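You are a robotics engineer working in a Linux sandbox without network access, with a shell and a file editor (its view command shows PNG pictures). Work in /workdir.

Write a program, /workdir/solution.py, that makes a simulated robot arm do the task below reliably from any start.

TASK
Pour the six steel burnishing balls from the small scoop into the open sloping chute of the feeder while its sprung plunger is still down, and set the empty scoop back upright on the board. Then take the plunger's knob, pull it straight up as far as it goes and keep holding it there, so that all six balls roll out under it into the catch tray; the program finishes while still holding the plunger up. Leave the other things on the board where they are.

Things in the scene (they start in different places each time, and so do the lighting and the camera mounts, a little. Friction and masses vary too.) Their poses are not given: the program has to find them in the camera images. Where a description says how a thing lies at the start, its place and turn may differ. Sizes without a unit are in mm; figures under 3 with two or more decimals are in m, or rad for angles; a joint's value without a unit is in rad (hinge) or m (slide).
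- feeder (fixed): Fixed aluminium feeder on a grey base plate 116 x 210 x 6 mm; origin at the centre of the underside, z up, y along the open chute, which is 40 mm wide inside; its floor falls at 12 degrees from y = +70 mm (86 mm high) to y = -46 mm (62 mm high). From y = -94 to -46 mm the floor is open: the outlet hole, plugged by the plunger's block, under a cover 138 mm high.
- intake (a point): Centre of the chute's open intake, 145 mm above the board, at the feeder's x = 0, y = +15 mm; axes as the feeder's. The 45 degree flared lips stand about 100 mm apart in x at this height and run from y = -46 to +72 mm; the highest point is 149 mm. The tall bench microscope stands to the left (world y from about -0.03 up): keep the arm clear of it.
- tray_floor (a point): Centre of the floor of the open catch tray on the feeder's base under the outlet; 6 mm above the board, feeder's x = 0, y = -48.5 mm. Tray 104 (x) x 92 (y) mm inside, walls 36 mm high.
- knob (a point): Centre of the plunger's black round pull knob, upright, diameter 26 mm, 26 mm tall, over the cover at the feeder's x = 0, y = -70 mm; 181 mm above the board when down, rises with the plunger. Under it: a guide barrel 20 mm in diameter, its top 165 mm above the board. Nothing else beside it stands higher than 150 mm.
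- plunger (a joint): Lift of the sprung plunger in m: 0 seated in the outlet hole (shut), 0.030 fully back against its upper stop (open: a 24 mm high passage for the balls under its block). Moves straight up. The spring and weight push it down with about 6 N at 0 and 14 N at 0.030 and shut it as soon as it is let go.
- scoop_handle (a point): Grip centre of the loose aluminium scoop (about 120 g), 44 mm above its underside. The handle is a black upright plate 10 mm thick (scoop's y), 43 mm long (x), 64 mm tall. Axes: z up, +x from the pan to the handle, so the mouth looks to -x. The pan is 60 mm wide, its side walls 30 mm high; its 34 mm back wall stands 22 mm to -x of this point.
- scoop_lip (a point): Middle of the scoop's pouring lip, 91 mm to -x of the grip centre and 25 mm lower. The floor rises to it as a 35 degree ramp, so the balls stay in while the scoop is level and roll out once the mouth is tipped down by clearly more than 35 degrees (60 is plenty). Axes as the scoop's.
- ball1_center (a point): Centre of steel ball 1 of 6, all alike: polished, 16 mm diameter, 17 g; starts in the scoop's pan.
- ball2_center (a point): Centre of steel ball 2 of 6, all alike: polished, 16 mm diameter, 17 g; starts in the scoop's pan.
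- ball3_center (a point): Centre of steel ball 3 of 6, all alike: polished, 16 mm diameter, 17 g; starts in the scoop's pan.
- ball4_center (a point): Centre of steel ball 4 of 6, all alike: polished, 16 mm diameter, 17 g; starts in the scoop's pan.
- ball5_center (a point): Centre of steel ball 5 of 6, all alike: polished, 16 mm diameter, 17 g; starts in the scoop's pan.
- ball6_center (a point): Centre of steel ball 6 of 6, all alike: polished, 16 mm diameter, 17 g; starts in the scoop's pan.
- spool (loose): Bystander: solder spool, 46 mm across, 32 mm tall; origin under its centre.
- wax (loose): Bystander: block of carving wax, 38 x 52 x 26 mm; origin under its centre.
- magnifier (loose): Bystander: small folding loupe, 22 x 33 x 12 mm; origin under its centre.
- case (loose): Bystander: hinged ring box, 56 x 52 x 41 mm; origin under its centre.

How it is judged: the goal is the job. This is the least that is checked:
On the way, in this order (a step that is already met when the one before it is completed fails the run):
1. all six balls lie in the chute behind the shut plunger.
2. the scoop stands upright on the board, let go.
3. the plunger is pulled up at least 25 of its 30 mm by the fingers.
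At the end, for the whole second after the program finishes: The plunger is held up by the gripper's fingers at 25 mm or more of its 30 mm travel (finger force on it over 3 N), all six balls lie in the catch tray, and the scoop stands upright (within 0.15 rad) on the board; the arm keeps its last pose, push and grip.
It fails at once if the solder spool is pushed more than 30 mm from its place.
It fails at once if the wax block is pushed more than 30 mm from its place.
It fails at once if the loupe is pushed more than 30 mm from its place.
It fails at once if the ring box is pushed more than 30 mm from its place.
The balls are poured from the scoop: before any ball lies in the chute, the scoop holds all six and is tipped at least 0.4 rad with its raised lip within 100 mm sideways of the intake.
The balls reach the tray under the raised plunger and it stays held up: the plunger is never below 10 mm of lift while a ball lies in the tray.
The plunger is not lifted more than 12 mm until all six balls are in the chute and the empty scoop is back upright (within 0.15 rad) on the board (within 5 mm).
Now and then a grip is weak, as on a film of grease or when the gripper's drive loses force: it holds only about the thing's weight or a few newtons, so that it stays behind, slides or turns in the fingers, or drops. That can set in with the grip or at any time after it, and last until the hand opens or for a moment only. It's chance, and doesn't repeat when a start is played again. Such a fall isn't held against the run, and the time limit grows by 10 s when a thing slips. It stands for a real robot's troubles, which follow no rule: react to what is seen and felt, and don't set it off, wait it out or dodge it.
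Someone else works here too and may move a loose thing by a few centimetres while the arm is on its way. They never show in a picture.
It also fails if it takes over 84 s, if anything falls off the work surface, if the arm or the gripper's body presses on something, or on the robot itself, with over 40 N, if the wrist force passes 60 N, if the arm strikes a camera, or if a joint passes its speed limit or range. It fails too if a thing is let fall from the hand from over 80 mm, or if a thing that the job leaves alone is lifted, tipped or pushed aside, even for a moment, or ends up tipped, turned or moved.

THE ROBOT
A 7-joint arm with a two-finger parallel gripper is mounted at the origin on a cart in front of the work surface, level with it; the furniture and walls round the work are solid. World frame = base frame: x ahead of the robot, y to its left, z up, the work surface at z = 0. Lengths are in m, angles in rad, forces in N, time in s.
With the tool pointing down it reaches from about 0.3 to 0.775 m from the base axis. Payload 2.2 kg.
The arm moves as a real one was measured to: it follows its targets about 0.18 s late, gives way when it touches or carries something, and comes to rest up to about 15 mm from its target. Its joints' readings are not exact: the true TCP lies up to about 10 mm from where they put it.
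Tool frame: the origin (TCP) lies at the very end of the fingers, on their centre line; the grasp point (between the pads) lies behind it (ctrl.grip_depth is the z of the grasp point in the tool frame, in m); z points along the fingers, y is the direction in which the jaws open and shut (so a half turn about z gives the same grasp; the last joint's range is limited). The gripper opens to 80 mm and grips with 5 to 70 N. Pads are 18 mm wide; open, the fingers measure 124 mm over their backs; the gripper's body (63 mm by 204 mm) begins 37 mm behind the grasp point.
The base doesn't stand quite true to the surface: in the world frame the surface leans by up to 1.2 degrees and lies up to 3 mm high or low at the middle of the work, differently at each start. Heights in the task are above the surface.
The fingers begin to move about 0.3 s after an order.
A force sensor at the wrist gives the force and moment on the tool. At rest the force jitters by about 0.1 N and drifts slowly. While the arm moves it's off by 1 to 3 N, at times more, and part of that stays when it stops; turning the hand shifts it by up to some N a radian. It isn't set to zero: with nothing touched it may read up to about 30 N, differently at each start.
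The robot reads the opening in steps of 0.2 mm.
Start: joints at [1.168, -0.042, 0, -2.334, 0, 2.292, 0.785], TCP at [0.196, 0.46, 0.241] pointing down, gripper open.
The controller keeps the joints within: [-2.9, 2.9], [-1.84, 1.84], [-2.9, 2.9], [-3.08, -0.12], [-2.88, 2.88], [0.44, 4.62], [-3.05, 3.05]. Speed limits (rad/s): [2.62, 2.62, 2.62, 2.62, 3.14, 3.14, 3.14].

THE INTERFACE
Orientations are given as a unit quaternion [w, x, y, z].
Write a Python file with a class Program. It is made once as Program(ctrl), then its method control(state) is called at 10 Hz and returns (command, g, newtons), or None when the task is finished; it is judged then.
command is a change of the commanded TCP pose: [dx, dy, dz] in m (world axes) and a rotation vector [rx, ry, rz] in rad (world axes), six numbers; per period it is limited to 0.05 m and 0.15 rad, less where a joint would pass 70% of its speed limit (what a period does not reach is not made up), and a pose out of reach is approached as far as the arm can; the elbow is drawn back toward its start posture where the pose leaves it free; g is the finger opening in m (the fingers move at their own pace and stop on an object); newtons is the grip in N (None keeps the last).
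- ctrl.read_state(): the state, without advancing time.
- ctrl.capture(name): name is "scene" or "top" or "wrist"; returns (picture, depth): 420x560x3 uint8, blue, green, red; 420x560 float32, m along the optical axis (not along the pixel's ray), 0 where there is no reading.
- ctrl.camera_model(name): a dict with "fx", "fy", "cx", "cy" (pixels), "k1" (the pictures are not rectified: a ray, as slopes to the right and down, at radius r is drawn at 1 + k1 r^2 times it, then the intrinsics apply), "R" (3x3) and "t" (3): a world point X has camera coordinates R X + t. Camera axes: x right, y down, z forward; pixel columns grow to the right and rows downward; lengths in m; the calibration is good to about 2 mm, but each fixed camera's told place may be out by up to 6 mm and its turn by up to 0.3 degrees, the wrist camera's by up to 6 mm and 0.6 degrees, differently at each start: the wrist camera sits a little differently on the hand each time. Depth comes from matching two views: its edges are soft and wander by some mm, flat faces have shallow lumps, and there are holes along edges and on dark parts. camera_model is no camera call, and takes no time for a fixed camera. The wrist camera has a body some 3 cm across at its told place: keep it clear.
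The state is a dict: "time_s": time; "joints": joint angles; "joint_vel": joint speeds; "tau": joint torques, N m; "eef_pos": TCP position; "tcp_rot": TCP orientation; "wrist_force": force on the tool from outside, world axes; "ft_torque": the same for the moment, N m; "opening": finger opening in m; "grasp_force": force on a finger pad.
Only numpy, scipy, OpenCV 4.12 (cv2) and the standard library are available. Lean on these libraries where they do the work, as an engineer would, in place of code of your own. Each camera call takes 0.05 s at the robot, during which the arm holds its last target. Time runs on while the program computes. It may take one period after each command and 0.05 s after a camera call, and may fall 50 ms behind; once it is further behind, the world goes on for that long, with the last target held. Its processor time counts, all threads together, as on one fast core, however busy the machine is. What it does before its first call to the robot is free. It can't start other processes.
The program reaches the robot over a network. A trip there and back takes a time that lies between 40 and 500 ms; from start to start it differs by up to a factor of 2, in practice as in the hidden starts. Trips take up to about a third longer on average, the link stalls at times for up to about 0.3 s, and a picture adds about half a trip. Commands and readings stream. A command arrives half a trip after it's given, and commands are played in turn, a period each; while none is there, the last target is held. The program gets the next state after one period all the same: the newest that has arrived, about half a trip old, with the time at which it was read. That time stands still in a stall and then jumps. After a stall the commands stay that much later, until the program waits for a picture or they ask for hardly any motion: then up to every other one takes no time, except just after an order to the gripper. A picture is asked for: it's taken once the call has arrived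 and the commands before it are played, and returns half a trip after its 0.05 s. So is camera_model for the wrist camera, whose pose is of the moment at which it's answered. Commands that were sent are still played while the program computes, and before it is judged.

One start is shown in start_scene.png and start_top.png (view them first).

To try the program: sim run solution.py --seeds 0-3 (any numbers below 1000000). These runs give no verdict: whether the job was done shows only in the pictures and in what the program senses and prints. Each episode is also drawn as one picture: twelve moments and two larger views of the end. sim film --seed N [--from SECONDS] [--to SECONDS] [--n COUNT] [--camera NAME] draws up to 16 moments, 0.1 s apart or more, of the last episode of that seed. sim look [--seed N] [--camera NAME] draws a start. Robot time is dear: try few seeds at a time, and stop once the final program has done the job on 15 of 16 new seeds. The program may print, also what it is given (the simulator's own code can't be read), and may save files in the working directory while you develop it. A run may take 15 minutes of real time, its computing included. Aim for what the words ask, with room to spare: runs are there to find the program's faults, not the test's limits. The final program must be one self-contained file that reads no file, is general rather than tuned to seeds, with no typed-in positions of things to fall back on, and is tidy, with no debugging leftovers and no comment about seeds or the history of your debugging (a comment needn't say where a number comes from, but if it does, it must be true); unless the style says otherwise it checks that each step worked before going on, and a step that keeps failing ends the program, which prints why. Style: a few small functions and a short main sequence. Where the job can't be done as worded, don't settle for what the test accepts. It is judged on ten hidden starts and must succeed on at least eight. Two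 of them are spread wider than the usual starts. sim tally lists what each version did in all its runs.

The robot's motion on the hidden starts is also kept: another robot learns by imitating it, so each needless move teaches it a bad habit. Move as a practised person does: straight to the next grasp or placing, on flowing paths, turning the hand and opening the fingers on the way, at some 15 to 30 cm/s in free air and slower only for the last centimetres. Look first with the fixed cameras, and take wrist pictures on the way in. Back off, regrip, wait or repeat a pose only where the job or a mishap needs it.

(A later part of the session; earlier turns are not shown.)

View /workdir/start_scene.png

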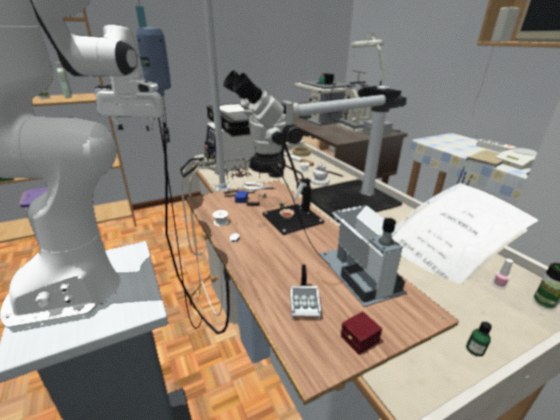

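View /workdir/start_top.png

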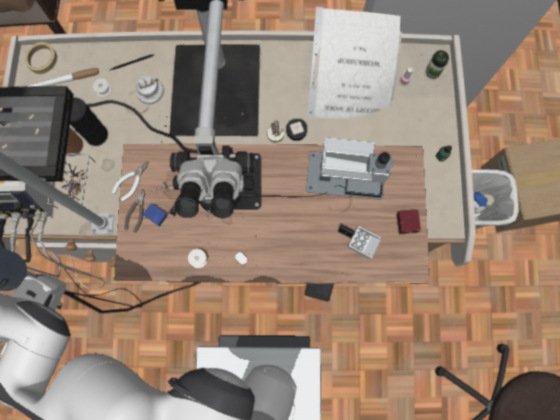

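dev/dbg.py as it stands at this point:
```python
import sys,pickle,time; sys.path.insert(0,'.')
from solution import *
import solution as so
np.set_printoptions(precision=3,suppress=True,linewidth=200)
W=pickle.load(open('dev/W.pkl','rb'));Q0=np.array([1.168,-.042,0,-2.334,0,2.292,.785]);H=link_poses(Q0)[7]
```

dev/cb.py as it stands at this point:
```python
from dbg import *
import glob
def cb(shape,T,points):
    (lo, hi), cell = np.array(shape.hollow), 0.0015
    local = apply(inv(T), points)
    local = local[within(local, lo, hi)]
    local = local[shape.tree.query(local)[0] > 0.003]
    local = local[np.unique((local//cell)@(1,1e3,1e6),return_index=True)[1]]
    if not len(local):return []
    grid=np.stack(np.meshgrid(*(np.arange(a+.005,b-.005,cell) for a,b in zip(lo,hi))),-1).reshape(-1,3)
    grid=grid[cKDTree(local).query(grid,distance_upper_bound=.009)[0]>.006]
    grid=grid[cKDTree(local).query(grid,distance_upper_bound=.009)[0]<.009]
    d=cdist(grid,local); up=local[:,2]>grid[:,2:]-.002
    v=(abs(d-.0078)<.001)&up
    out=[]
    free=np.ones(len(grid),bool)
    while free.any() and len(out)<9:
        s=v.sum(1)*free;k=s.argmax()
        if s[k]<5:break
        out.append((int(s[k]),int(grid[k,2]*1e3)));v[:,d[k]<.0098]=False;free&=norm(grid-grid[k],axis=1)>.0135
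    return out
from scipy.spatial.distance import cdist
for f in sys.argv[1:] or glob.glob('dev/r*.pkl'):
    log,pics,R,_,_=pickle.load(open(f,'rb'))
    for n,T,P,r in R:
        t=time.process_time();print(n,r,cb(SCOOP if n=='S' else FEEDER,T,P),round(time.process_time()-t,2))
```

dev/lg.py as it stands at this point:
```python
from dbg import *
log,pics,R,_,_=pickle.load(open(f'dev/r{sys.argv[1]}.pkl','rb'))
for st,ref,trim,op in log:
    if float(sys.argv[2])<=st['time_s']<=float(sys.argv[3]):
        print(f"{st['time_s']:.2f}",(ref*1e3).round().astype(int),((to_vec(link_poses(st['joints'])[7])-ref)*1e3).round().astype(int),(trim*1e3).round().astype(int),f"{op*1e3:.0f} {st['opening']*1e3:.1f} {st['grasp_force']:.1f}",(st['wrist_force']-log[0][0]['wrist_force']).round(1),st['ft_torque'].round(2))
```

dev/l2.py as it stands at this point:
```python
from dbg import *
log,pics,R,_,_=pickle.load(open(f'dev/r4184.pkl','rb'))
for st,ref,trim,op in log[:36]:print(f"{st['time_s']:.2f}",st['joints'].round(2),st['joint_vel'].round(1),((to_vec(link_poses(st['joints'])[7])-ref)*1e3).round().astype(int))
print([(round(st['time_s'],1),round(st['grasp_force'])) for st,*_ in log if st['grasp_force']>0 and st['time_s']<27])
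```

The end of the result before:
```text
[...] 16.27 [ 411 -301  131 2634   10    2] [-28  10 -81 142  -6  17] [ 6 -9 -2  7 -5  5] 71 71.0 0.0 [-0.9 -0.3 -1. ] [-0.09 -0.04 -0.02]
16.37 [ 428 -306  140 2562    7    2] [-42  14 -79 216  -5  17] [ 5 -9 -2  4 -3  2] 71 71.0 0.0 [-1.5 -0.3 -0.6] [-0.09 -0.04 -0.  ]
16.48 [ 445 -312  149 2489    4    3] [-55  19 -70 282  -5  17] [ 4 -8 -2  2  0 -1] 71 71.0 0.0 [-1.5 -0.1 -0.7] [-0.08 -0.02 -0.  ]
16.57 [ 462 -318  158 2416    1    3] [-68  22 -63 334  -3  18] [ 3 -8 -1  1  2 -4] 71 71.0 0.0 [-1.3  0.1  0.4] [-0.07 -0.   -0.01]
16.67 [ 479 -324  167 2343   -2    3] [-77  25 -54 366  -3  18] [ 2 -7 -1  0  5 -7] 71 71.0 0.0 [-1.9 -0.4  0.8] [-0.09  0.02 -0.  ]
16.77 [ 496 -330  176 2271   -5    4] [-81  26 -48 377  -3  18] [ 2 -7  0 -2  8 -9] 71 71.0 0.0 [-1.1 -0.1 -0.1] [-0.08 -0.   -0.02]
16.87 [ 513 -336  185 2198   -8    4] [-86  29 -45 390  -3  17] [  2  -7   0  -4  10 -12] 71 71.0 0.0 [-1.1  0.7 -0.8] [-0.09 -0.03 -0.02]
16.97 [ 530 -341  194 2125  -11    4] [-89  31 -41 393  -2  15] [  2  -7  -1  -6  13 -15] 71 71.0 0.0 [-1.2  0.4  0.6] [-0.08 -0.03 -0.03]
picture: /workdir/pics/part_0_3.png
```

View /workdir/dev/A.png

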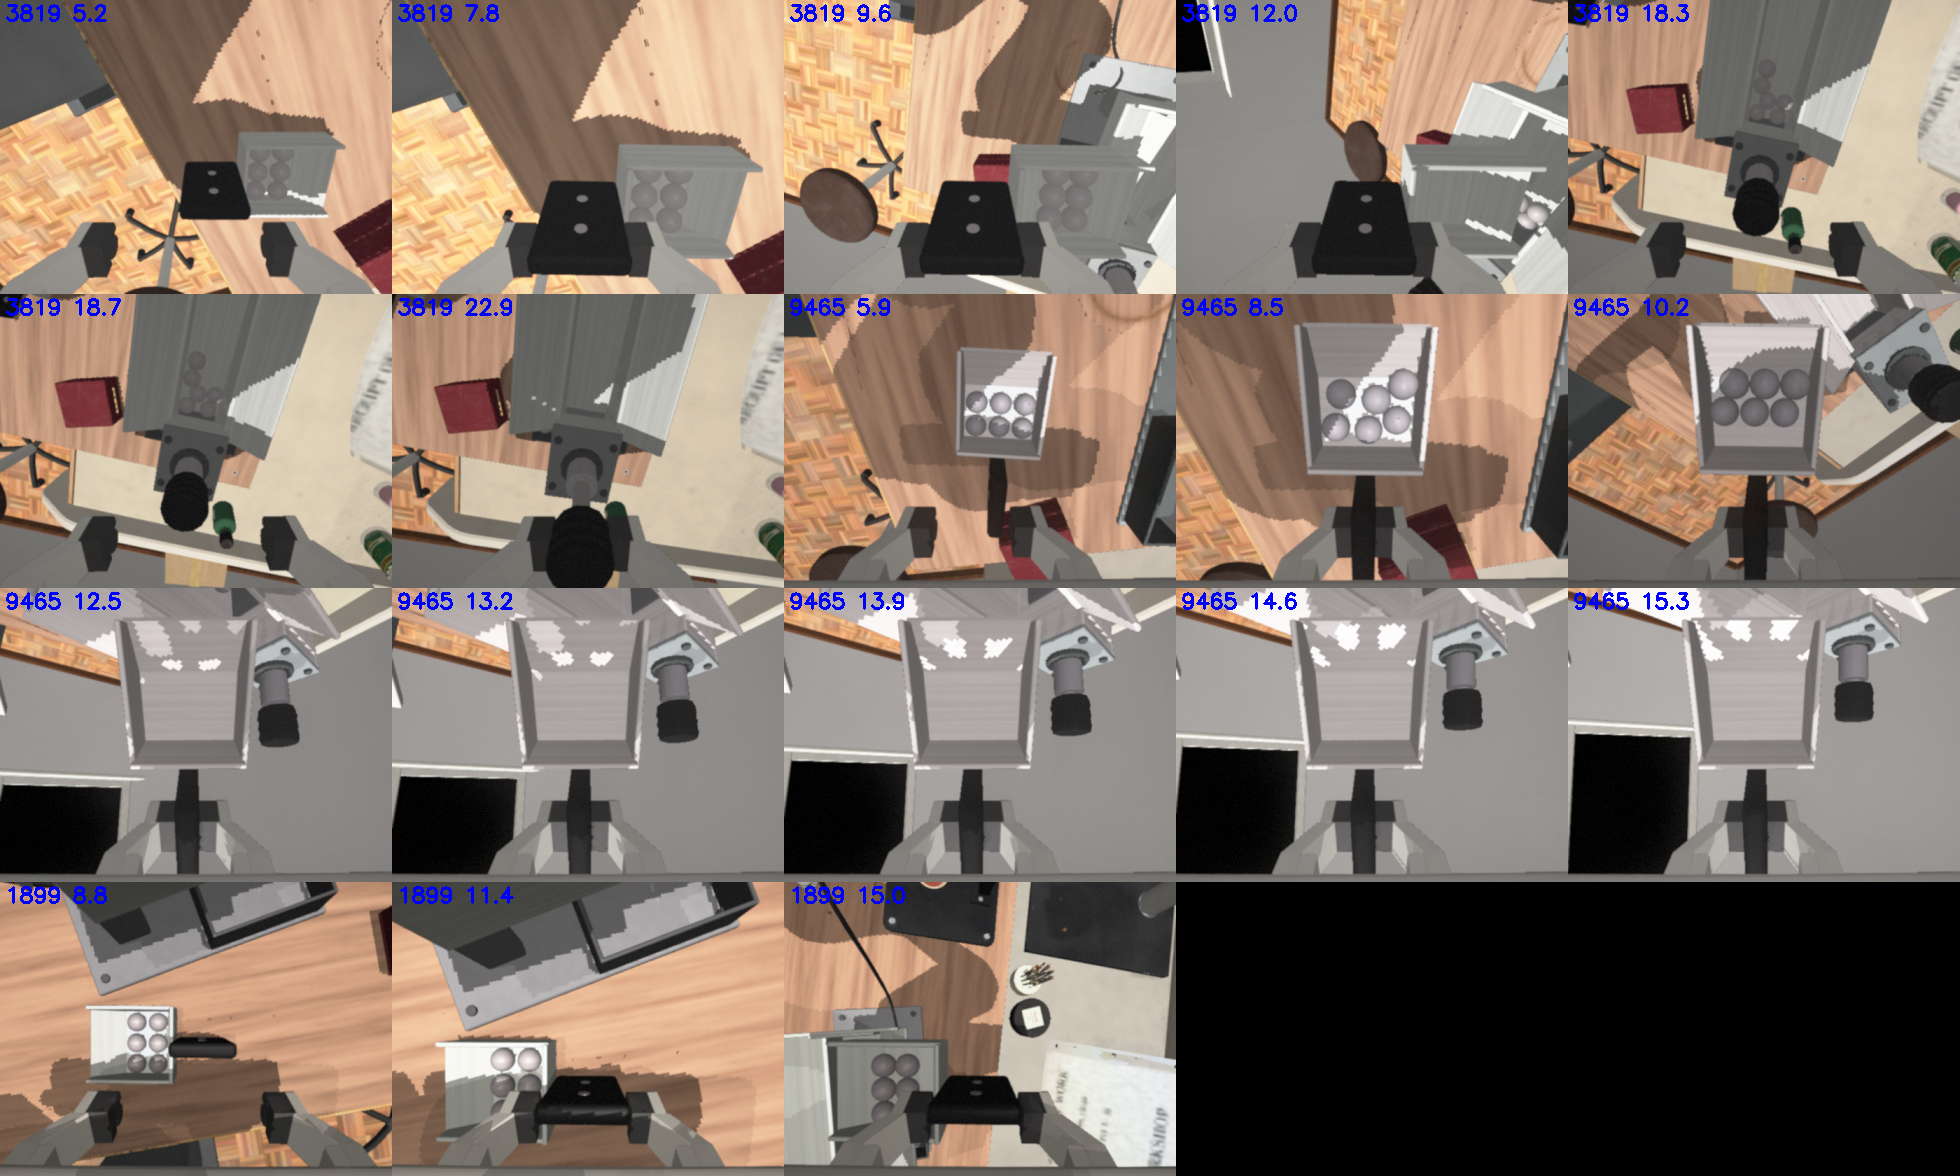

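```bash
cd /workdir; cat > dev/l3.py <<'E'
from dbg import *
log,pics,R,_,_=pickle.load(open(f'dev/r{sys.argv[1]}.pkl','rb'))
Q=list(follow_joints(Q0,[l[1] for l in log]))
for k in range(4,len(log),2):
    st,ref,trim,op=log[k]
    if float(sys.argv[2])<st['time_s']<float(sys.argv[3]):print(f"{st['time_s']:.2f}",st['joints'].round(2),(Q[k-4]-st['joints']).round(2),(st['joint_vel']/(JOINT_STEP*20)).round(1),(trim*1e3).round())
E
python3 dev/l3.py 3819 9 15;python3 dev/l3.py 1899 6 19
cat > dev/cb2.py <<'E'
from dbg import *
import glob
I=[]
for f in glob.glob('dev/r[0-9]*.pkl'):
    log,pics,R,_,_=pickle.load(open(f,'rb'))
    for n,T,P,r in R[:4]:
        sh=SCOOP if n=='S' else FEEDER;L=apply(inv(T),P);L=L[within(L,np.array(sh.hollow[0])-.004,np.array(sh.hollow[1])+.004)]
        if n=='F':L[:,2]-=.062+(L[:,1]+.046)*24/116
        else:L=L[:,[1,0,2]]+(0,.05,-.002)
        a=np.zeros((650,330,3),'u1');c=cv2.applyColorMap(np.clip(L[:,2]/.03*255,0,255).astype('u1')[:,None],cv2.COLORMAP_TURBO)[:,0]
        for k in np.argsort(L[:,2]):cv2.circle(a,(int(165+L[k,0]*5000),int(380-L[k,1]*5000)),3,c[k].tolist(),-1)
        cv2.putText(a,f[5:]+f' {r}',(5,20),0,.6,(255,255,255));I.append(a)
while len(I)%6:I.append(I[0]*0)
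cv2.imwrite('dev/B.png',np.vstack([np.hstack(I[k:k+6]) for k in range(0,len(I),6)]))
E
python3 dev/cb2.py; python3 dev/cb.py
```

View /workdir/dev/B.png

```text
9.04 [-0.3   0.07 -0.27 -2.36  0.01  2.36 -1.25] [ 0.01  0.05 -0.01  0.05 -0.01 -0.02 -0.03] [-0.   0.1  0.1  0.3 -0.1 -0.2 -0.2] [ -5.  -4.  -1. -22.  -7.  -1.]
9.25 [-0.32  0.12 -0.24 -2.22 -0.03  2.23 -1.36] [ 0.01  0.06 -0.02  0.06 -0.   -0.02 -0.04] [-0.   0.1  0.1  0.3 -0.1 -0.2 -0.2] [ -4.  -6.  -3. -21.  -2.  -0.]
9.45 [-0.33  0.19 -0.21 -2.08 -0.07  2.13 -1.46] [ 0.01  0.05 -0.02  0.07 -0.   -0.04 -0.05] [-0.   0.1  0.   0.2 -0.1 -0.1 -0.1] [ -3.  -8.  -5. -20.   1.  -2.]
9.82 [-0.34  0.26 -0.19 -1.96 -0.1   2.06 -1.53] [ 0.02  0.01 -0.02  0.03 -0.   -0.03 -0.04] [-0.  0.  0.  0. -0. -0. -0.] [ -4.  -8.  -5. -19.   1.  -4.]
10.03 [-0.34  0.28 -0.18 -1.93 -0.12  2.02 -1.53] [ 0.02  0.01 -0.02  0.03  0.   -0.01 -0.04] [-0.   0.1  0.   0.1 -0.1 -0.1  0. ] [ -4.  -8.  -4. -19.  -4.  -3.]
10.22 [-0.34  0.33 -0.16 -1.84 -0.17  1.92 -1.52] [ 0.03  0.02 -0.03  0.05 -0.   -0.01 -0.01] [ 0.   0.1  0.   0.2 -0.1 -0.2  0.1] [ -3.  -9.  -2. -15. -12.   1.]
10.43 [-0.3   0.44 -0.16 -1.69 -0.22  1.76 -1.48] [ 0.03  0.04 -0.03  0.06 -0.01 -0.02  0.  ] [ 0.1  0.2  0.   0.3 -0.1 -0.2  0.1] [ -1. -11.  -1. -14. -20.   9.]
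10.62 [-0.26  0.54 -0.16 -1.54 -0.27  1.62 -1.46] [ 0.03  0.05 -0.03  0.08 -0.01 -0.04  0.  ] [ 0.1  0.2 -0.   0.3 -0.1 -0.2  0. ] [  1. -12.   0. -16. -28.  16.]
10.83 [-0.24  0.65 -0.16 -1.38 -0.3   1.48 -1.45] [ 0.03  0.05 -0.04  0.08 -0.   -0.05 -0.  ] [ 0.   0.2 -0.   0.3 -0.  -0.2  0. ] [  2. -13.   1. -18. -34.  22.]
11.03 [-0.22  0.74 -0.17 -1.23 -0.33  1.36 -1.45] [ 0.03  0.05 -0.03  0.08 -0.   -0.05 -0.02] [ 0.   0.2 -0.   0.3 -0.  -0.2  0. ] [  3. -13.   2. -16. -38.  25.]
11.23 [-0.2   0.84 -0.19 -1.07 -0.35  1.24 -1.45] [ 0.03  0.07 -0.03  0.09 -0.01 -0.06 -0.04] [ 0.   0.2 -0.   0.3 -0.  -0.2 -0. ] [  4. -12.   1. -10. -40.  24.]
11.43 [-0.18  0.93 -0.21 -0.94 -0.36  1.15 -1.47] [ 0.03  0.08 -0.04  0.12 -0.02 -0.09 -0.07] [ 0.   0.1 -0.   0.2 -0.  -0.1 -0. ] [  4. -12.   1.   0. -40.  18.]
12.07 [-0.17  0.98 -0.24 -0.86 -0.37  1.12 -1.5 ] [ 0.02  0.07 -0.03  0.09 -0.02 -0.09 -0.05] [-0.  0. -0.  0.  0. -0. -0.] [  2. -10.   1.   7. -35.  11.]
12.27 [-0.17  0.98 -0.24 -0.86 -0.37  1.13 -1.5 ] [ 0.02  0.07 -0.04  0.09 -0.01 -0.09 -0.06] [ 0.  -0.  -0.  -0.   0.   0.1  0. ] [  0.  -9.   2.  14. -30.   4.]
12.47 [-0.17  0.93 -0.24 -0.96 -0.36  1.22 -1.5 ] [ 0.02  0.01 -0.03  0.01  0.01 -0.07 -0.02] [-0.  -0.2  0.  -0.3  0.   0.2 -0. ] [ -2.  -7.   3.  15. -22.  -4.]
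12.68 [-0.19  0.8  -0.24 -1.15 -0.32  1.39 -1.5 ] [ 0.02 -0.03 -0.01 -0.05  0.01 -0.05  0.02] [-0.  -0.3 -0.  -0.4  0.1  0.3  0. ] [ -4.  -5.   4.  10. -14. -12.]
12.88 [-0.22  0.64 -0.23 -1.37 -0.26  1.58 -1.5 ] [ 0.03 -0.04  0.   -0.08  0.   -0.02  0.03] [-0.1 -0.3  0.  -0.4  0.1  0.3  0. ] [ -6.  -3.   3.   6.  -6. -20.]
13.07 [-0.27  0.48 -0.22 -1.59 -0.21  1.76 -1.52] [ 0.02 -0.05  0.   -0.09  0.    0.02  0.02] [-0.1 -0.3  0.  -0.4  0.1  0.3 -0.1] [ -8.  -1.   1.   6.  -0. -26.]
13.28 [-0.32  0.31 -0.21 -1.8  -0.17  1.91 -1.64] [ 0.02 -0.05  0.   -0.09  0.01  0.06  0.02] [-0.1 -0.3  0.  -0.3  0.   0.2 -0.2] [ -9.   1.  -1.   5.  -4. -25.]
13.47 [-0.35  0.18 -0.19 -1.97 -0.17  2.01 -1.79] [ 0.01 -0.05  0.   -0.07  0.01  0.06 -0.01] [-0.1 -0.2  0.  -0.3  0.   0.2 -0.3] [-10.   3.  -2.   4. -12. -21.]
13.67 [-0.38  0.11 -0.18 -2.14 -0.16  2.16 -1.95] [ 0.01 -0.03 -0.   -0.04  0.01  0.05 -0.02] [-0.1 -0.   0.  -0.3  0.   0.3 -0.3] [ -9.   5.  -2.   7. -19. -14.]
13.87 [-0.41  0.12 -0.17 -2.29 -0.13  2.35 -2.12] [ 0.01 -0.01 -0.01 -0.01  0.01  0.03 -0.03] [-0.1  0.   0.  -0.3  0.1  0.3 -0.3] [ -8.   5.  -1.  15. -25.  -6.]
14.07 [-0.45  0.15 -0.16 -2.41 -0.07  2.52 -2.33] [ 0.01  0.   -0.01  0.02  0.    0.02 -0.01] [-0.1  0.1  0.  -0.2  0.1  0.2 -0.3] [ -7.   3.  -2.  25. -28.   2.]
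14.27 [-0.5   0.21 -0.13 -2.47 -0.    2.66 -2.52] [ 0.    0.02 -0.01  0.02 -0.    0.02 -0.02] [-0.1  0.1  0.1 -0.1  0.1  0.2 -0.3] [ -5.   1.  -2.  32. -26.   9.]
14.47 [-0.55  0.28 -0.09 -2.49  0.05  2.76 -2.64] [ 0.01  0.02 -0.01  0.03 -0.01  0.01  0.01] [-0.1  0.1  0.1  0.   0.   0.1 -0.1] [ -3.  -1.  -2.  35. -23.  14.]
14.68 [-0.57  0.33 -0.07 -2.49  0.06  2.81 -2.68] [ 0.02  0.02 -0.02  0.03 -0.01 -0.01  0.03] [-0.   0.1  0.   0.   0.   0.1 -0. ] [ -1.  -3.  -2.  32. -19.  17.]
14.88 [-0.58  0.35 -0.06 -2.49  0.06  2.84 -2.68] [ 0.02  0.02 -0.02  0.04 -0.01 -0.02  0.03] [-0.  0.  0. -0.  0.  0. -0.] [  0.  -4.  -2.  29. -17.  18.]
14.93 [-0.58  0.35 -0.06 -2.49  0.06  2.84 -2.68] [ 0.01  0.03 -0.01  0.04 -0.01 -0.01  0.03] [-0.  0.  0.  0. -0.  0.  0.] [  0.  -4.  -2.  29. -17.  18.]
6.04 [ 0.23 -0.4  -0.53 -2.98 -0.36  2.68  0.68] [-0.02  0.04  0.09  0.02  0.07 -0.04 -0.05] [-0.1  0.1 -0.2  0.  -0.   0.2 -0. ] [ -8.  -3.   2.  -5.  -1. -22.]
6.25 [ 0.21 -0.32 -0.66 -2.98 -0.34  2.87  0.63] [-0.05  0.05  0.14  0.03  0.11 -0.05 -0.08] [ 0.   0.2 -0.2  0.   0.1  0.3 -0.1] [ -6.  -3.  -0.   4.  -4. -14.]
6.44 [ 0.26 -0.25 -0.76 -2.97 -0.26  2.98  0.55] [-0.06  0.06  0.15  0.04  0.17 -0.03 -0.11] [ 0.2  0.1 -0.2  0.   0.2  0.1 -0.1] [-4. -2. -1. 13. -8. -6.]
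6.64 [ 0.37 -0.2  -0.87 -2.95 -0.17  3.04  0.48] [-0.09  0.05  0.18  0.04  0.22 -0.02 -0.15] [ 0.2  0.1 -0.2  0.   0.1  0.1 -0.1] [ -2.  -2.  -1.  21. -13.   1.]
6.85 [ 0.49 -0.17 -0.97 -2.93 -0.08  3.08  0.42] [-0.13  0.04  0.22  0.03  0.25 -0.02 -0.17] [ 0.2  0.  -0.2  0.   0.1  0.  -0.1] [ -0.  -1.   0.  26. -16.   4.]
7.05 [ 0.61 -0.15 -1.09 -2.92  0.02  3.1   0.35] [-0.14  0.04  0.23  0.02  0.3  -0.02 -0.21] [ 0.3  0.  -0.2  0.   0.2  0.  -0.1] [  2.  -1.   1.  29. -18.   6.]
7.25 [ 0.78 -0.13 -1.24 -2.9   0.13  3.13  0.26] [-0.11  0.04  0.21  0.03  0.38 -0.02 -0.27] [ 0.4  0.  -0.3  0.   0.2  0.  -0.1] [  3.  -1.   2.  30. -19.   5.]
7.44 [ 0.97 -0.12 -1.42 -2.88  0.2   3.15  0.22] [ 0.01  0.04  0.1   0.04  0.5  -0.03 -0.37] [ 0.4  0.  -0.4  0.   0.1  0.  -0. ] [  4.  -1.   3.  29. -18.   3.]
7.65 [ 1.15 -0.12 -1.61 -2.87  0.21  3.18  0.2 ] [ 0.08  0.01  0.01  0.04  0.45 -0.02 -0.34] [ 0.3 -0.  -0.3  0.   0.   0.  -0. ] [  4.  -1.   4.  27. -14.   1.]
7.84 [ 1.28 -0.12 -1.75 -2.86  0.21  3.2   0.2 ] [ 0.07 -0.02  0.01  0.03  0.37  0.   -0.28] [ 0.2  0.  -0.2  0.   0.   0.  -0. ] [ 4. -0.  4. 22. -7. -3.]
8.05 [ 1.39 -0.12 -1.86 -2.85  0.21  3.23  0.2 ] [ 0.04 -0.05  0.02  0.03  0.31  0.01 -0.25] [ 0.2 -0.  -0.2  0.   0.   0.  -0. ] [ 5.  1.  3. 18.  1. -7.]
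8.24 [ 1.5  -0.13 -1.98 -2.85  0.22  3.26  0.2 ] [ 0.   -0.06  0.05  0.03  0.27  0.01 -0.23] [ 0.3 -0.1 -0.3  0.   0.   0.1 -0. ] [  5.   2.   2.  14.   9. -10.]
8.45 [ 1.65 -0.19 -2.13 -2.83  0.26  3.31  0.17] [-0.01 -0.07  0.04  0.03  0.22  0.02 -0.2 ] [ 0.2 -0.1 -0.2  0.   0.1  0.1 -0.1] [ 6.  4.  1. 13. 17. -9.]
8.64 [ 1.74 -0.24 -2.21 -2.82  0.3   3.35  0.12] [ 0.02 -0.07  0.01  0.04  0.19  0.03 -0.18] [ 0.1 -0.1 -0.1  0.   0.1  0.  -0.1] [  5.   3.   1.  11.  21. -10.]
9.00 [ 1.76 -0.28 -2.23 -2.8   0.34  3.36  0.08] [ 0.03 -0.05 -0.    0.03  0.17  0.03 -0.16] [ 0. -0. -0.  0.  0.  0. -0.] [  6.   1.   1.   9.  19. -12.]
9.20 [ 1.78 -0.29 -2.25 -2.79  0.37  3.36  0.05] [ 0.02 -0.05  0.01  0.03  0.16  0.03 -0.15] [ 0.1 -0.  -0.1  0.   0.1  0.  -0.1] [  6.  -0.   0.   7.  19. -14.]
9.40 [ 1.84 -0.33 -2.3  -2.76  0.41  3.38  0.01] [ 0.02 -0.05  0.01  0.03  0.15  0.03 -0.14] [ 0.1 -0.1 -0.1  0.1  0.1  0.  -0.1] [  5.  -0.  -1.   6.  19. -14.]
9.60 [ 1.9  -0.39 -2.35 -2.73  0.45  3.41 -0.03] [ 0.03 -0.05 -0.    0.04  0.14  0.03 -0.13] [ 0.1 -0.1 -0.1  0.1  0.1  0.1 -0.1] [  4.  -1.  -1.   5.  17. -13.]
9.80 [ 1.93 -0.45 -2.37 -2.7   0.47  3.44 -0.07] [ 0.03 -0.05 -0.01  0.04  0.12  0.03 -0.12] [ 0.  -0.1 -0.   0.   0.   0.  -0.1] [  3.  -2.  -1.   4.  13. -11.]
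10.00 [ 1.93 -0.47 -2.37 -2.69  0.5   3.45 -0.11] [ 0.03 -0.04 -0.01  0.04  0.11  0.03 -0.1 ] [ 0. -0. -0.  0.  0.  0. -0.] [  4.  -3.  -1.   4.   9. -10.]
10.19 [ 1.94 -0.47 -2.37 -2.68  0.53  3.45 -0.13] [ 0.03 -0.04  0.    0.03  0.1   0.03 -0.09] [ 0.  0. -0.  0.  0.  0. -0.] [  5.  -3.  -3.   4.   5. -10.]
10.39 [ 1.94 -0.47 -2.37 -2.68  0.56  3.45 -0.15] [ 0.02 -0.04  0.01  0.03  0.09  0.03 -0.08] [ 0. -0.  0.  0.  0.  0. -0.] [  5.  -3.  -3.   4.   5. -10.]
10.59 [ 1.95 -0.48 -2.37 -2.67  0.58  3.46 -0.17] [ 0.01 -0.04  0.01  0.03  0.08  0.02 -0.08] [ 0. -0. -0.  0.  0.  0. -0.] [  5.  -3.  -3.   4.   5. -10.]
10.79 [ 1.95 -0.48 -2.37 -2.67  0.6   3.46 -0.19] [ 0.   -0.04  0.02  0.03  0.07  0.02 -0.07] [-0. -0.  0.  0.  0.  0. -0.] [  6.  -3.  -4.   4.   5. -10.]
11.00 [ 1.95 -0.48 -2.37 -2.67  0.62  3.46 -0.21] [-0.   -0.04  0.02  0.02  0.06  0.03 -0.07] [ 0. -0.  0.  0.  0.  0. -0.] [  7.  -3.  -4.   3.   5. -11.]
11.19 [ 1.95 -0.48 -2.36 -2.66  0.64  3.46 -0.22] [-0.01 -0.02  0.02  0.02  0.06  0.01 -0.06] [-0.  0.  0.  0.  0. -0. -0.] [  8.  -3.  -4.   3.   6. -11.]
11.55 [ 1.95 -0.46 -2.34 -2.66  0.67  3.44 -0.23] [-0.02  0.01  0.02  0.    0.05 -0.02 -0.05] [-0.  0.  0. -0.  0. -0. -0.] [  7.  -3.  -4.   4.   6. -10.]
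11.75 [ 1.94 -0.45 -2.33 -2.66  0.67  3.42 -0.24] [-0.02  0.01  0.02 -0.    0.06 -0.01 -0.03] [-0.1  0.1  0.1 -0.   0.  -0.1 -0.1] [ 6. -4. -4.  2.  6. -9.]
11.95 [ 1.88 -0.39 -2.28 -2.66  0.67  3.34 -0.29] [-0.01  0.03  0.02 -0.02  0.03 -0.   -0.01] [-0.2  0.1  0.1  0.  -0.  -0.2 -0.1] [ 5. -4. -3. -4.  4. -7.]
12.15 [ 1.78 -0.31 -2.19 -2.67  0.63  3.25 -0.32] [-0.02  0.03  0.03 -0.04  0.02 -0.   -0.02] [-0.2  0.1  0.2 -0.  -0.1 -0.1 -0. ] [ 3. -3. -3. -4. -0. -2.]
12.34 [ 1.64 -0.26 -2.07 -2.68  0.58  3.18 -0.33] [-0.04  0.03  0.05 -0.03  0.02 -0.01 -0.03] [-0.3  0.1  0.3 -0.  -0.1 -0.1 -0. ] [ 1. -2. -4.  0. -4.  4.]
12.55 [ 1.46 -0.21 -1.9  -2.7   0.54  3.12 -0.36] [-0.05  0.02  0.06 -0.02  0.04 -0.01 -0.04] [-0.4  0.1  0.4 -0.  -0.  -0.1 -0. ] [-1. -2. -4.  4. -6.  8.]
12.75 [ 1.25 -0.18 -1.69 -2.71  0.52  3.07 -0.39] [-0.06  0.01  0.06 -0.01  0.05 -0.01 -0.06] [-0.4  0.   0.4 -0.  -0.  -0.1 -0.1] [-3. -2. -4.  7. -7.  9.]
12.94 [ 1.02 -0.16 -1.48 -2.72  0.49  3.02 -0.41] [-0.08  0.    0.08 -0.    0.06 -0.02 -0.06] [-0.4  0.   0.4 -0.  -0.1 -0.1 -0. ] [-4. -2. -5.  8. -5.  8.]
13.14 [ 0.82 -0.16 -1.3  -2.72  0.42  2.97 -0.42] [-0.08 -0.01  0.08 -0.    0.05 -0.01 -0.05] [-0.3  0.   0.3  0.  -0.1 -0.1 -0. ] [-5. -2. -4.  5. -3.  3.]
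13.35 [ 0.7  -0.16 -1.19 -2.72  0.37  2.93 -0.43] [-0.06 -0.03  0.06  0.01  0.04 -0.02 -0.04] [-0.2 -0.   0.2 -0.  -0.1 -0.  -0. ] [-4. -1. -3. -4.  3. -5.]
13.55 [ 0.64 -0.18 -1.13 -2.69  0.32  2.87 -0.49] [-0.08 -0.04  0.07 -0.01  0.04 -0.    0.  ] [ 0.  -0.   0.   0.1 -0.  -0.2 -0.2] [ -4.  -2.  -1. -14.   8. -13.]
13.75 [ 0.69 -0.18 -1.16 -2.59  0.33  2.74 -0.66] [-0.08 -0.02  0.07 -0.    0.01 -0.    0.  ] [ 0.2  0.  -0.2  0.2  0.1 -0.2 -0.3] [ -4.  -2.   1. -24.  10. -21.]
13.95 [ 0.82 -0.14 -1.28 -2.46  0.49  2.57 -0.92] [-0.07  0.02  0.09  0.01 -0.01  0.02  0.01] [ 0.2  0.2 -0.2  0.3  0.4 -0.4 -0.5] [ -4.  -3.   2. -30.   4. -18.]
14.15 [ 0.82  0.05 -1.29 -2.29  0.73  2.34 -1.24] [-0.01  0.04  0.04  0.01 -0.01  0.03  0.01] [-0.2  0.4  0.2  0.4  0.2 -0.3 -0.4] [ -3.  -3.   1. -34.  -3. -10.]
14.34 [ 0.69  0.2  -1.16 -2.13  0.81  2.18 -1.42] [-0.06  0.03  0.06  0.01 -0.    0.   -0.02] [-0.3  0.3  0.3  0.3  0.1 -0.2 -0.3] [ -2.  -3.  -1. -29.  -2.  -2.]
14.55 [ 0.51  0.33 -0.98 -1.98  0.84  2.07 -1.59] [-0.06  0.01  0.05  0.02 -0.   -0.02 -0.02] [-0.3  0.2  0.3  0.2  0.  -0.1 -0.2] [ -2.  -5.  -2. -26.   0.  -3.]
14.74 [ 0.36  0.43 -0.84 -1.86  0.84  2.   -1.72] [-0.06  0.01  0.05  0.04  0.   -0.03 -0.03] [-0.3  0.2  0.3  0.2  0.  -0.1 -0.2] [ -2.  -6.  -1. -26.  -2.  -9.]
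15.09 [ 0.18  0.52 -0.67 -1.73  0.84  1.95 -1.81] [ 0.   -0.01 -0.    0.02 -0.01 -0.03 -0.02] [-0.1  0.   0.1  0.  -0.  -0.  -0. ] [ -1.  -6.   1. -17.  -4. -10.]
15.26 [ 0.14  0.52 -0.64 -1.72  0.84  1.95 -1.82] [-0.03 -0.01  0.04  0.04 -0.04 -0.03 -0.01] [-0.1 -0.   0.1  0.  -0.   0.  -0. ] [-1. -5.  3. -7. -4. -8.]
15.49 [ 0.08  0.49 -0.57 -1.74  0.83  1.99 -1.88] [-0.01 -0.03  0.03 -0.01 -0.04 -0.01  0.01] [-0.1 -0.1  0.1 -0.1  0.   0.1 -0.1] [-2. -3.  5.  3. -6. -7.]
15.69 [ 0.03  0.44 -0.51 -1.81  0.86  2.07 -1.97] [-0.02 -0.06  0.04 -0.07  0.    0.04 -0.03] [-0.1 -0.1  0.1 -0.2  0.1  0.1 -0.2] [-3. -1.  7.  9. -7. -9.]
15.89 [-0.05  0.37 -0.44 -1.92  0.96  2.15 -2.14] [-0.02 -0.06  0.04 -0.07  0.03  0.05 -0.05] [-0.1 -0.1  0.1 -0.2  0.2  0.1 -0.3] [-4.  1.  9. 13. -7. -7.]
16.09 [-0.12  0.32 -0.37 -2.01  1.07  2.19 -2.29] [-0.01 -0.04  0.03 -0.06  0.04  0.05 -0.06] [-0.1 -0.1  0.1 -0.1  0.1  0.  -0.2] [-5.  3. 10. 14. -6. -3.]
16.29 [-0.18  0.27 -0.32 -2.08  1.16  2.2  -2.42] [-0.   -0.03  0.02 -0.04  0.05  0.04 -0.06] [-0.1 -0.1  0.1 -0.1  0.1  0.  -0.2] [-5.  5. 11. 13. -5.  3.]
16.48 [-0.23  0.24 -0.28 -2.13  1.24  2.21 -2.53] [-0.   -0.01  0.01 -0.03  0.06  0.03 -0.07] [-0.1 -0.1  0.1 -0.1  0.1 -0.  -0.2] [-5.  6. 10. 12. -5. 10.]
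16.69 [-0.28  0.21 -0.24 -2.17  1.33  2.21 -2.64] [-0.   -0.   -0.   -0.02  0.05  0.   -0.06] [-0.1 -0.   0.1 -0.1  0.1  0.  -0.1] [-5.  6.  9. 11. -5. 15.]
16.89 [-0.32  0.2  -0.21 -2.2   1.38  2.21 -2.71] [ 0.    0.   -0.01 -0.01  0.05 -0.01 -0.06] [-0.1 -0.   0.1 -0.   0.  -0.  -0.1] [-5.  6.  8. 11. -6. 16.]
S 3 [(30, 25), (29, 23), (28, 25), (24, 10), (20, 8), (17, 10), (12, 11)] 0.05
S 4 [(36, 23), (31, 25), (25, 23), (25, 25), (21, 10), (19, 8), (10, 10), (6, 14)] 0.05
S 4 [(36, 23), (30, 23), (26, 23), (26, 25), (20, 8), (17, 8), (17, 11), (7, 8), (5, 10)] 0.05
S 5 [(31, 23), (30, 25), (30, 23), (26, 25), (24, 10), (22, 8), (15, 13), (9, 11), (8, 10)] 0.06
S 4 [(37, 23), (30, 25), (28, 23), (28, 25), (22, 7), (20, 11), (19, 10), (6, 10)] 0.05
S 0 [(13, 23), (12, 7), (11, 7), (11, 7), (10, 25), (8, 23), (8, 23), (7, 23), (6, 8)] 0.03
F 7 [(96, 78), (92, 72), (80, 75), (75, 74), (8, 65), (5, 66), (5, 68)] 0.14
F 0 [(5, 69)] 0.03
```

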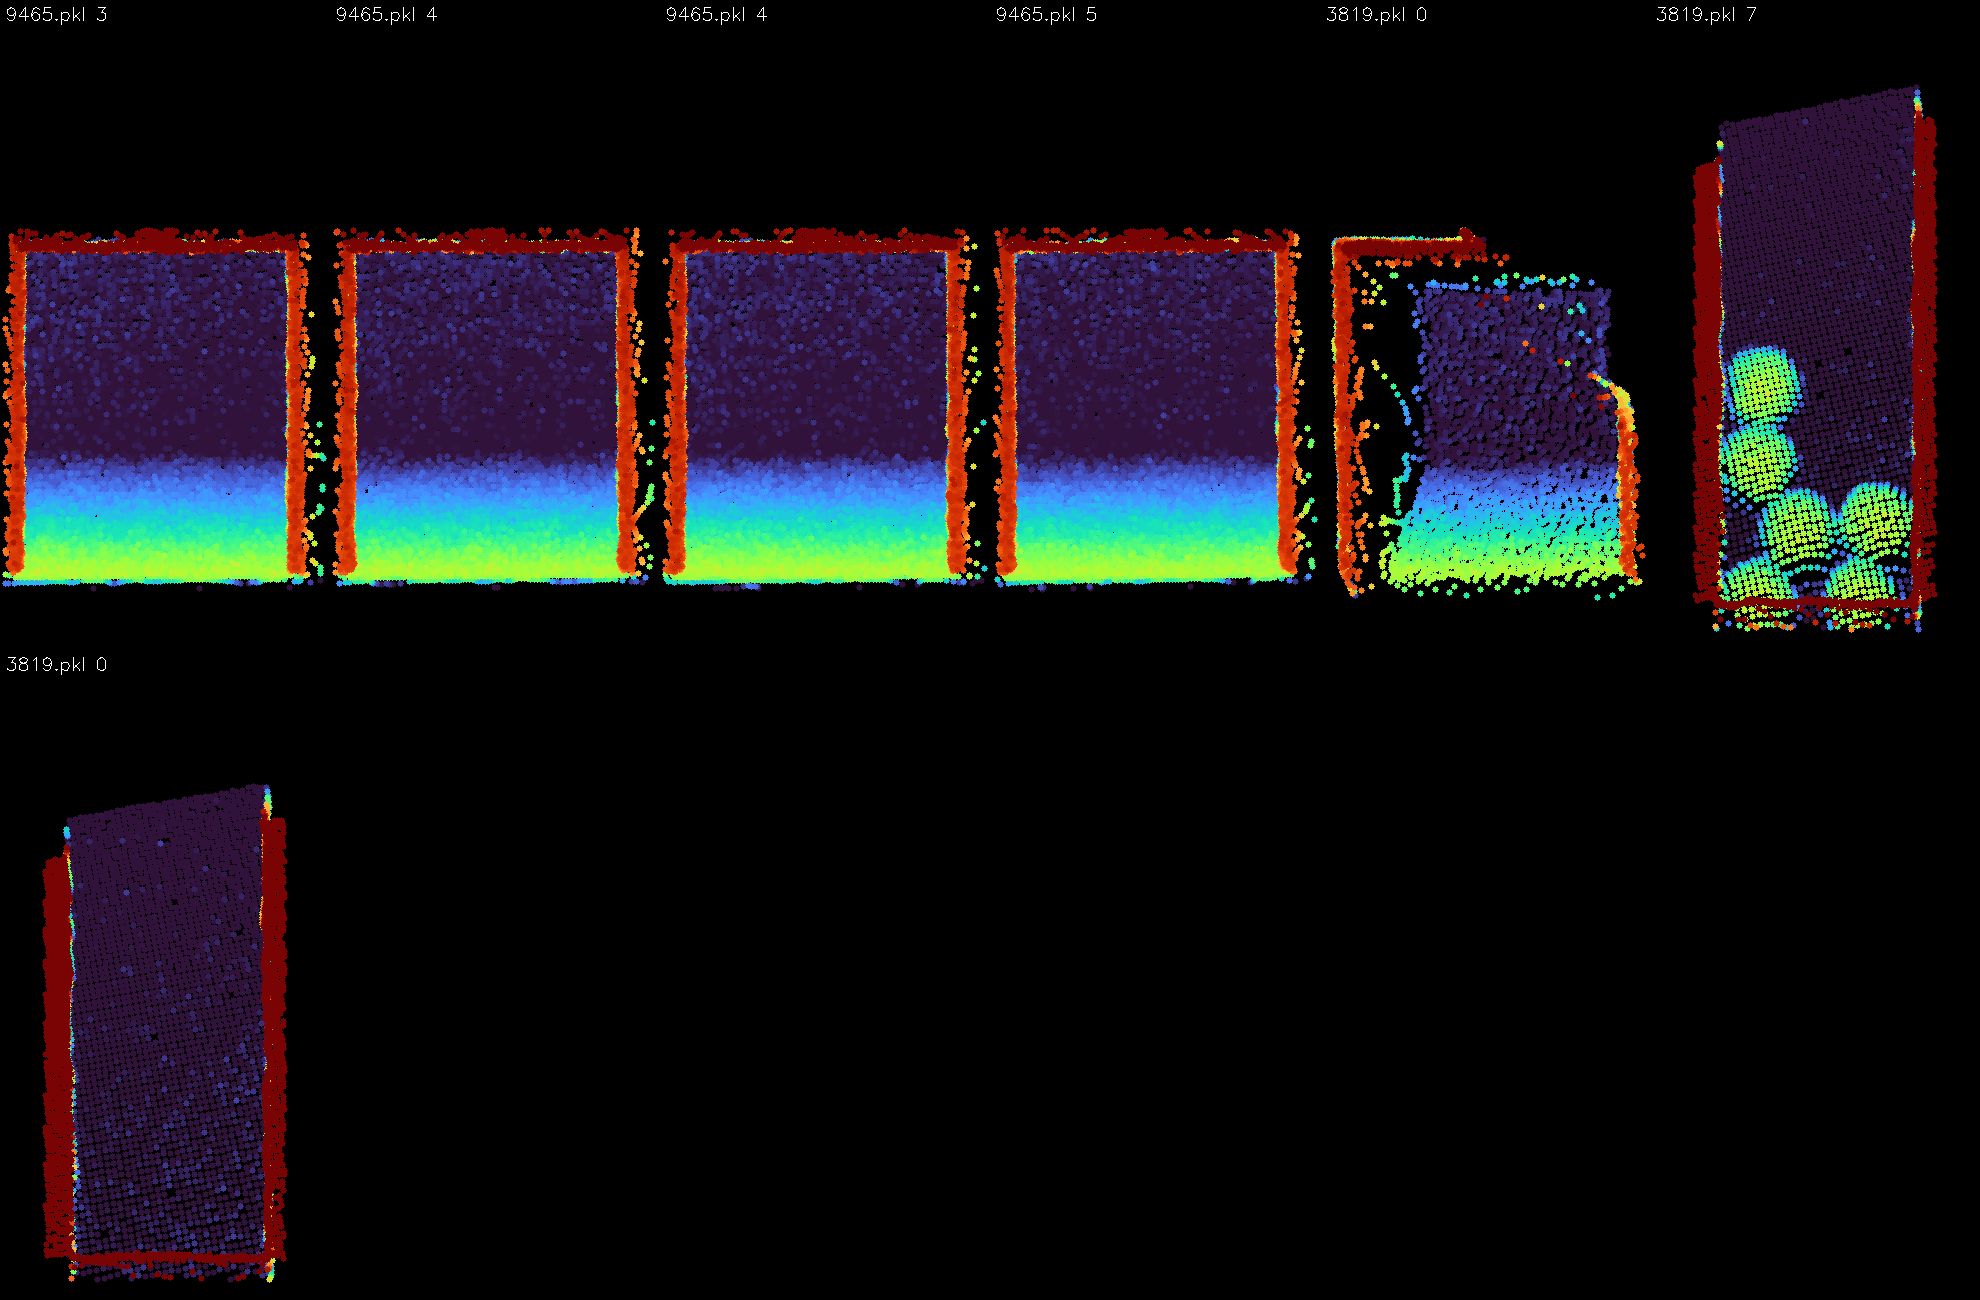

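```bash
cd /workdir; cat > dev/sec.py <<'E'
from dbg import *
def plot(L,M,a,b,r,s):
    I=np.full((700,900,3),255,'u1')
    for t in np.arange(-.2,.3,.01):
        x=int((t-r[0])*s);y=699-int((t-r[1])*s);cv2.line(I,(x,0),(x,700),(230,230,230));cv2.line(I,(0,y),(900,y),(230,230,230));cv2.putText(I,str(round(t*1000)),(x,20),0,.35,0);cv2.putText(I,str(round(t*1000)),(10,y),0,.35,0)
    for P,c in((M,(0,0,255)),(L,(255,0,0))):
        for p in P:cv2.circle(I,(int((p[a]-r[0])*s),699-int((p[b]-r[1])*s)),1,c,-1)
    return I
log,pics,R,models,mount=pickle.load(open('dev/r3819.pkl','rb'));O=[]
for n,T,P,r in R[1:3]:
    L=apply(inv(T),P);O.append(plot(L[abs(L[:,0])<.011],FEEDER.points[abs(FEEDER.points[:,0])<.003],1,2,(-.11,.05),4300))
n,(im,dep),st=pics[-1];P=apply(mount,unproject(dep,models['wrist']));k=P[within(P,(-.02,-.012,.02),(.02,.012,.03))];print('knob in hand',k.min(0),k.max(0),k.mean(0))
log,pics,R,models,mount=pickle.load(open('dev/r9465.pkl','rb'))
n,T,P,r=R[0];L=apply(inv(T),P);M=SCOOP.points
O.append(plot(L[abs(L[:,1])<.003],M[abs(M[:,1])<.002],0,2,(-.1,-.01),7000));O.append(plot(L[abs(L[:,0]+.045)<.008],M[abs(M[:,0]+.045)<.002],1,2,(-.05,-.01),9000))
cv2.imwrite('dev/B.png',np.vstack([np.hstack(O[:2]),np.hstack(O[2:])]))
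E
python3 dev/sec.py
```

View /workdir/dev/B.png

```text
knob in hand [-0.014 -0.012  0.02 ] [0.019 0.012 0.03 ] [ 0.009 -0.     0.027]
```

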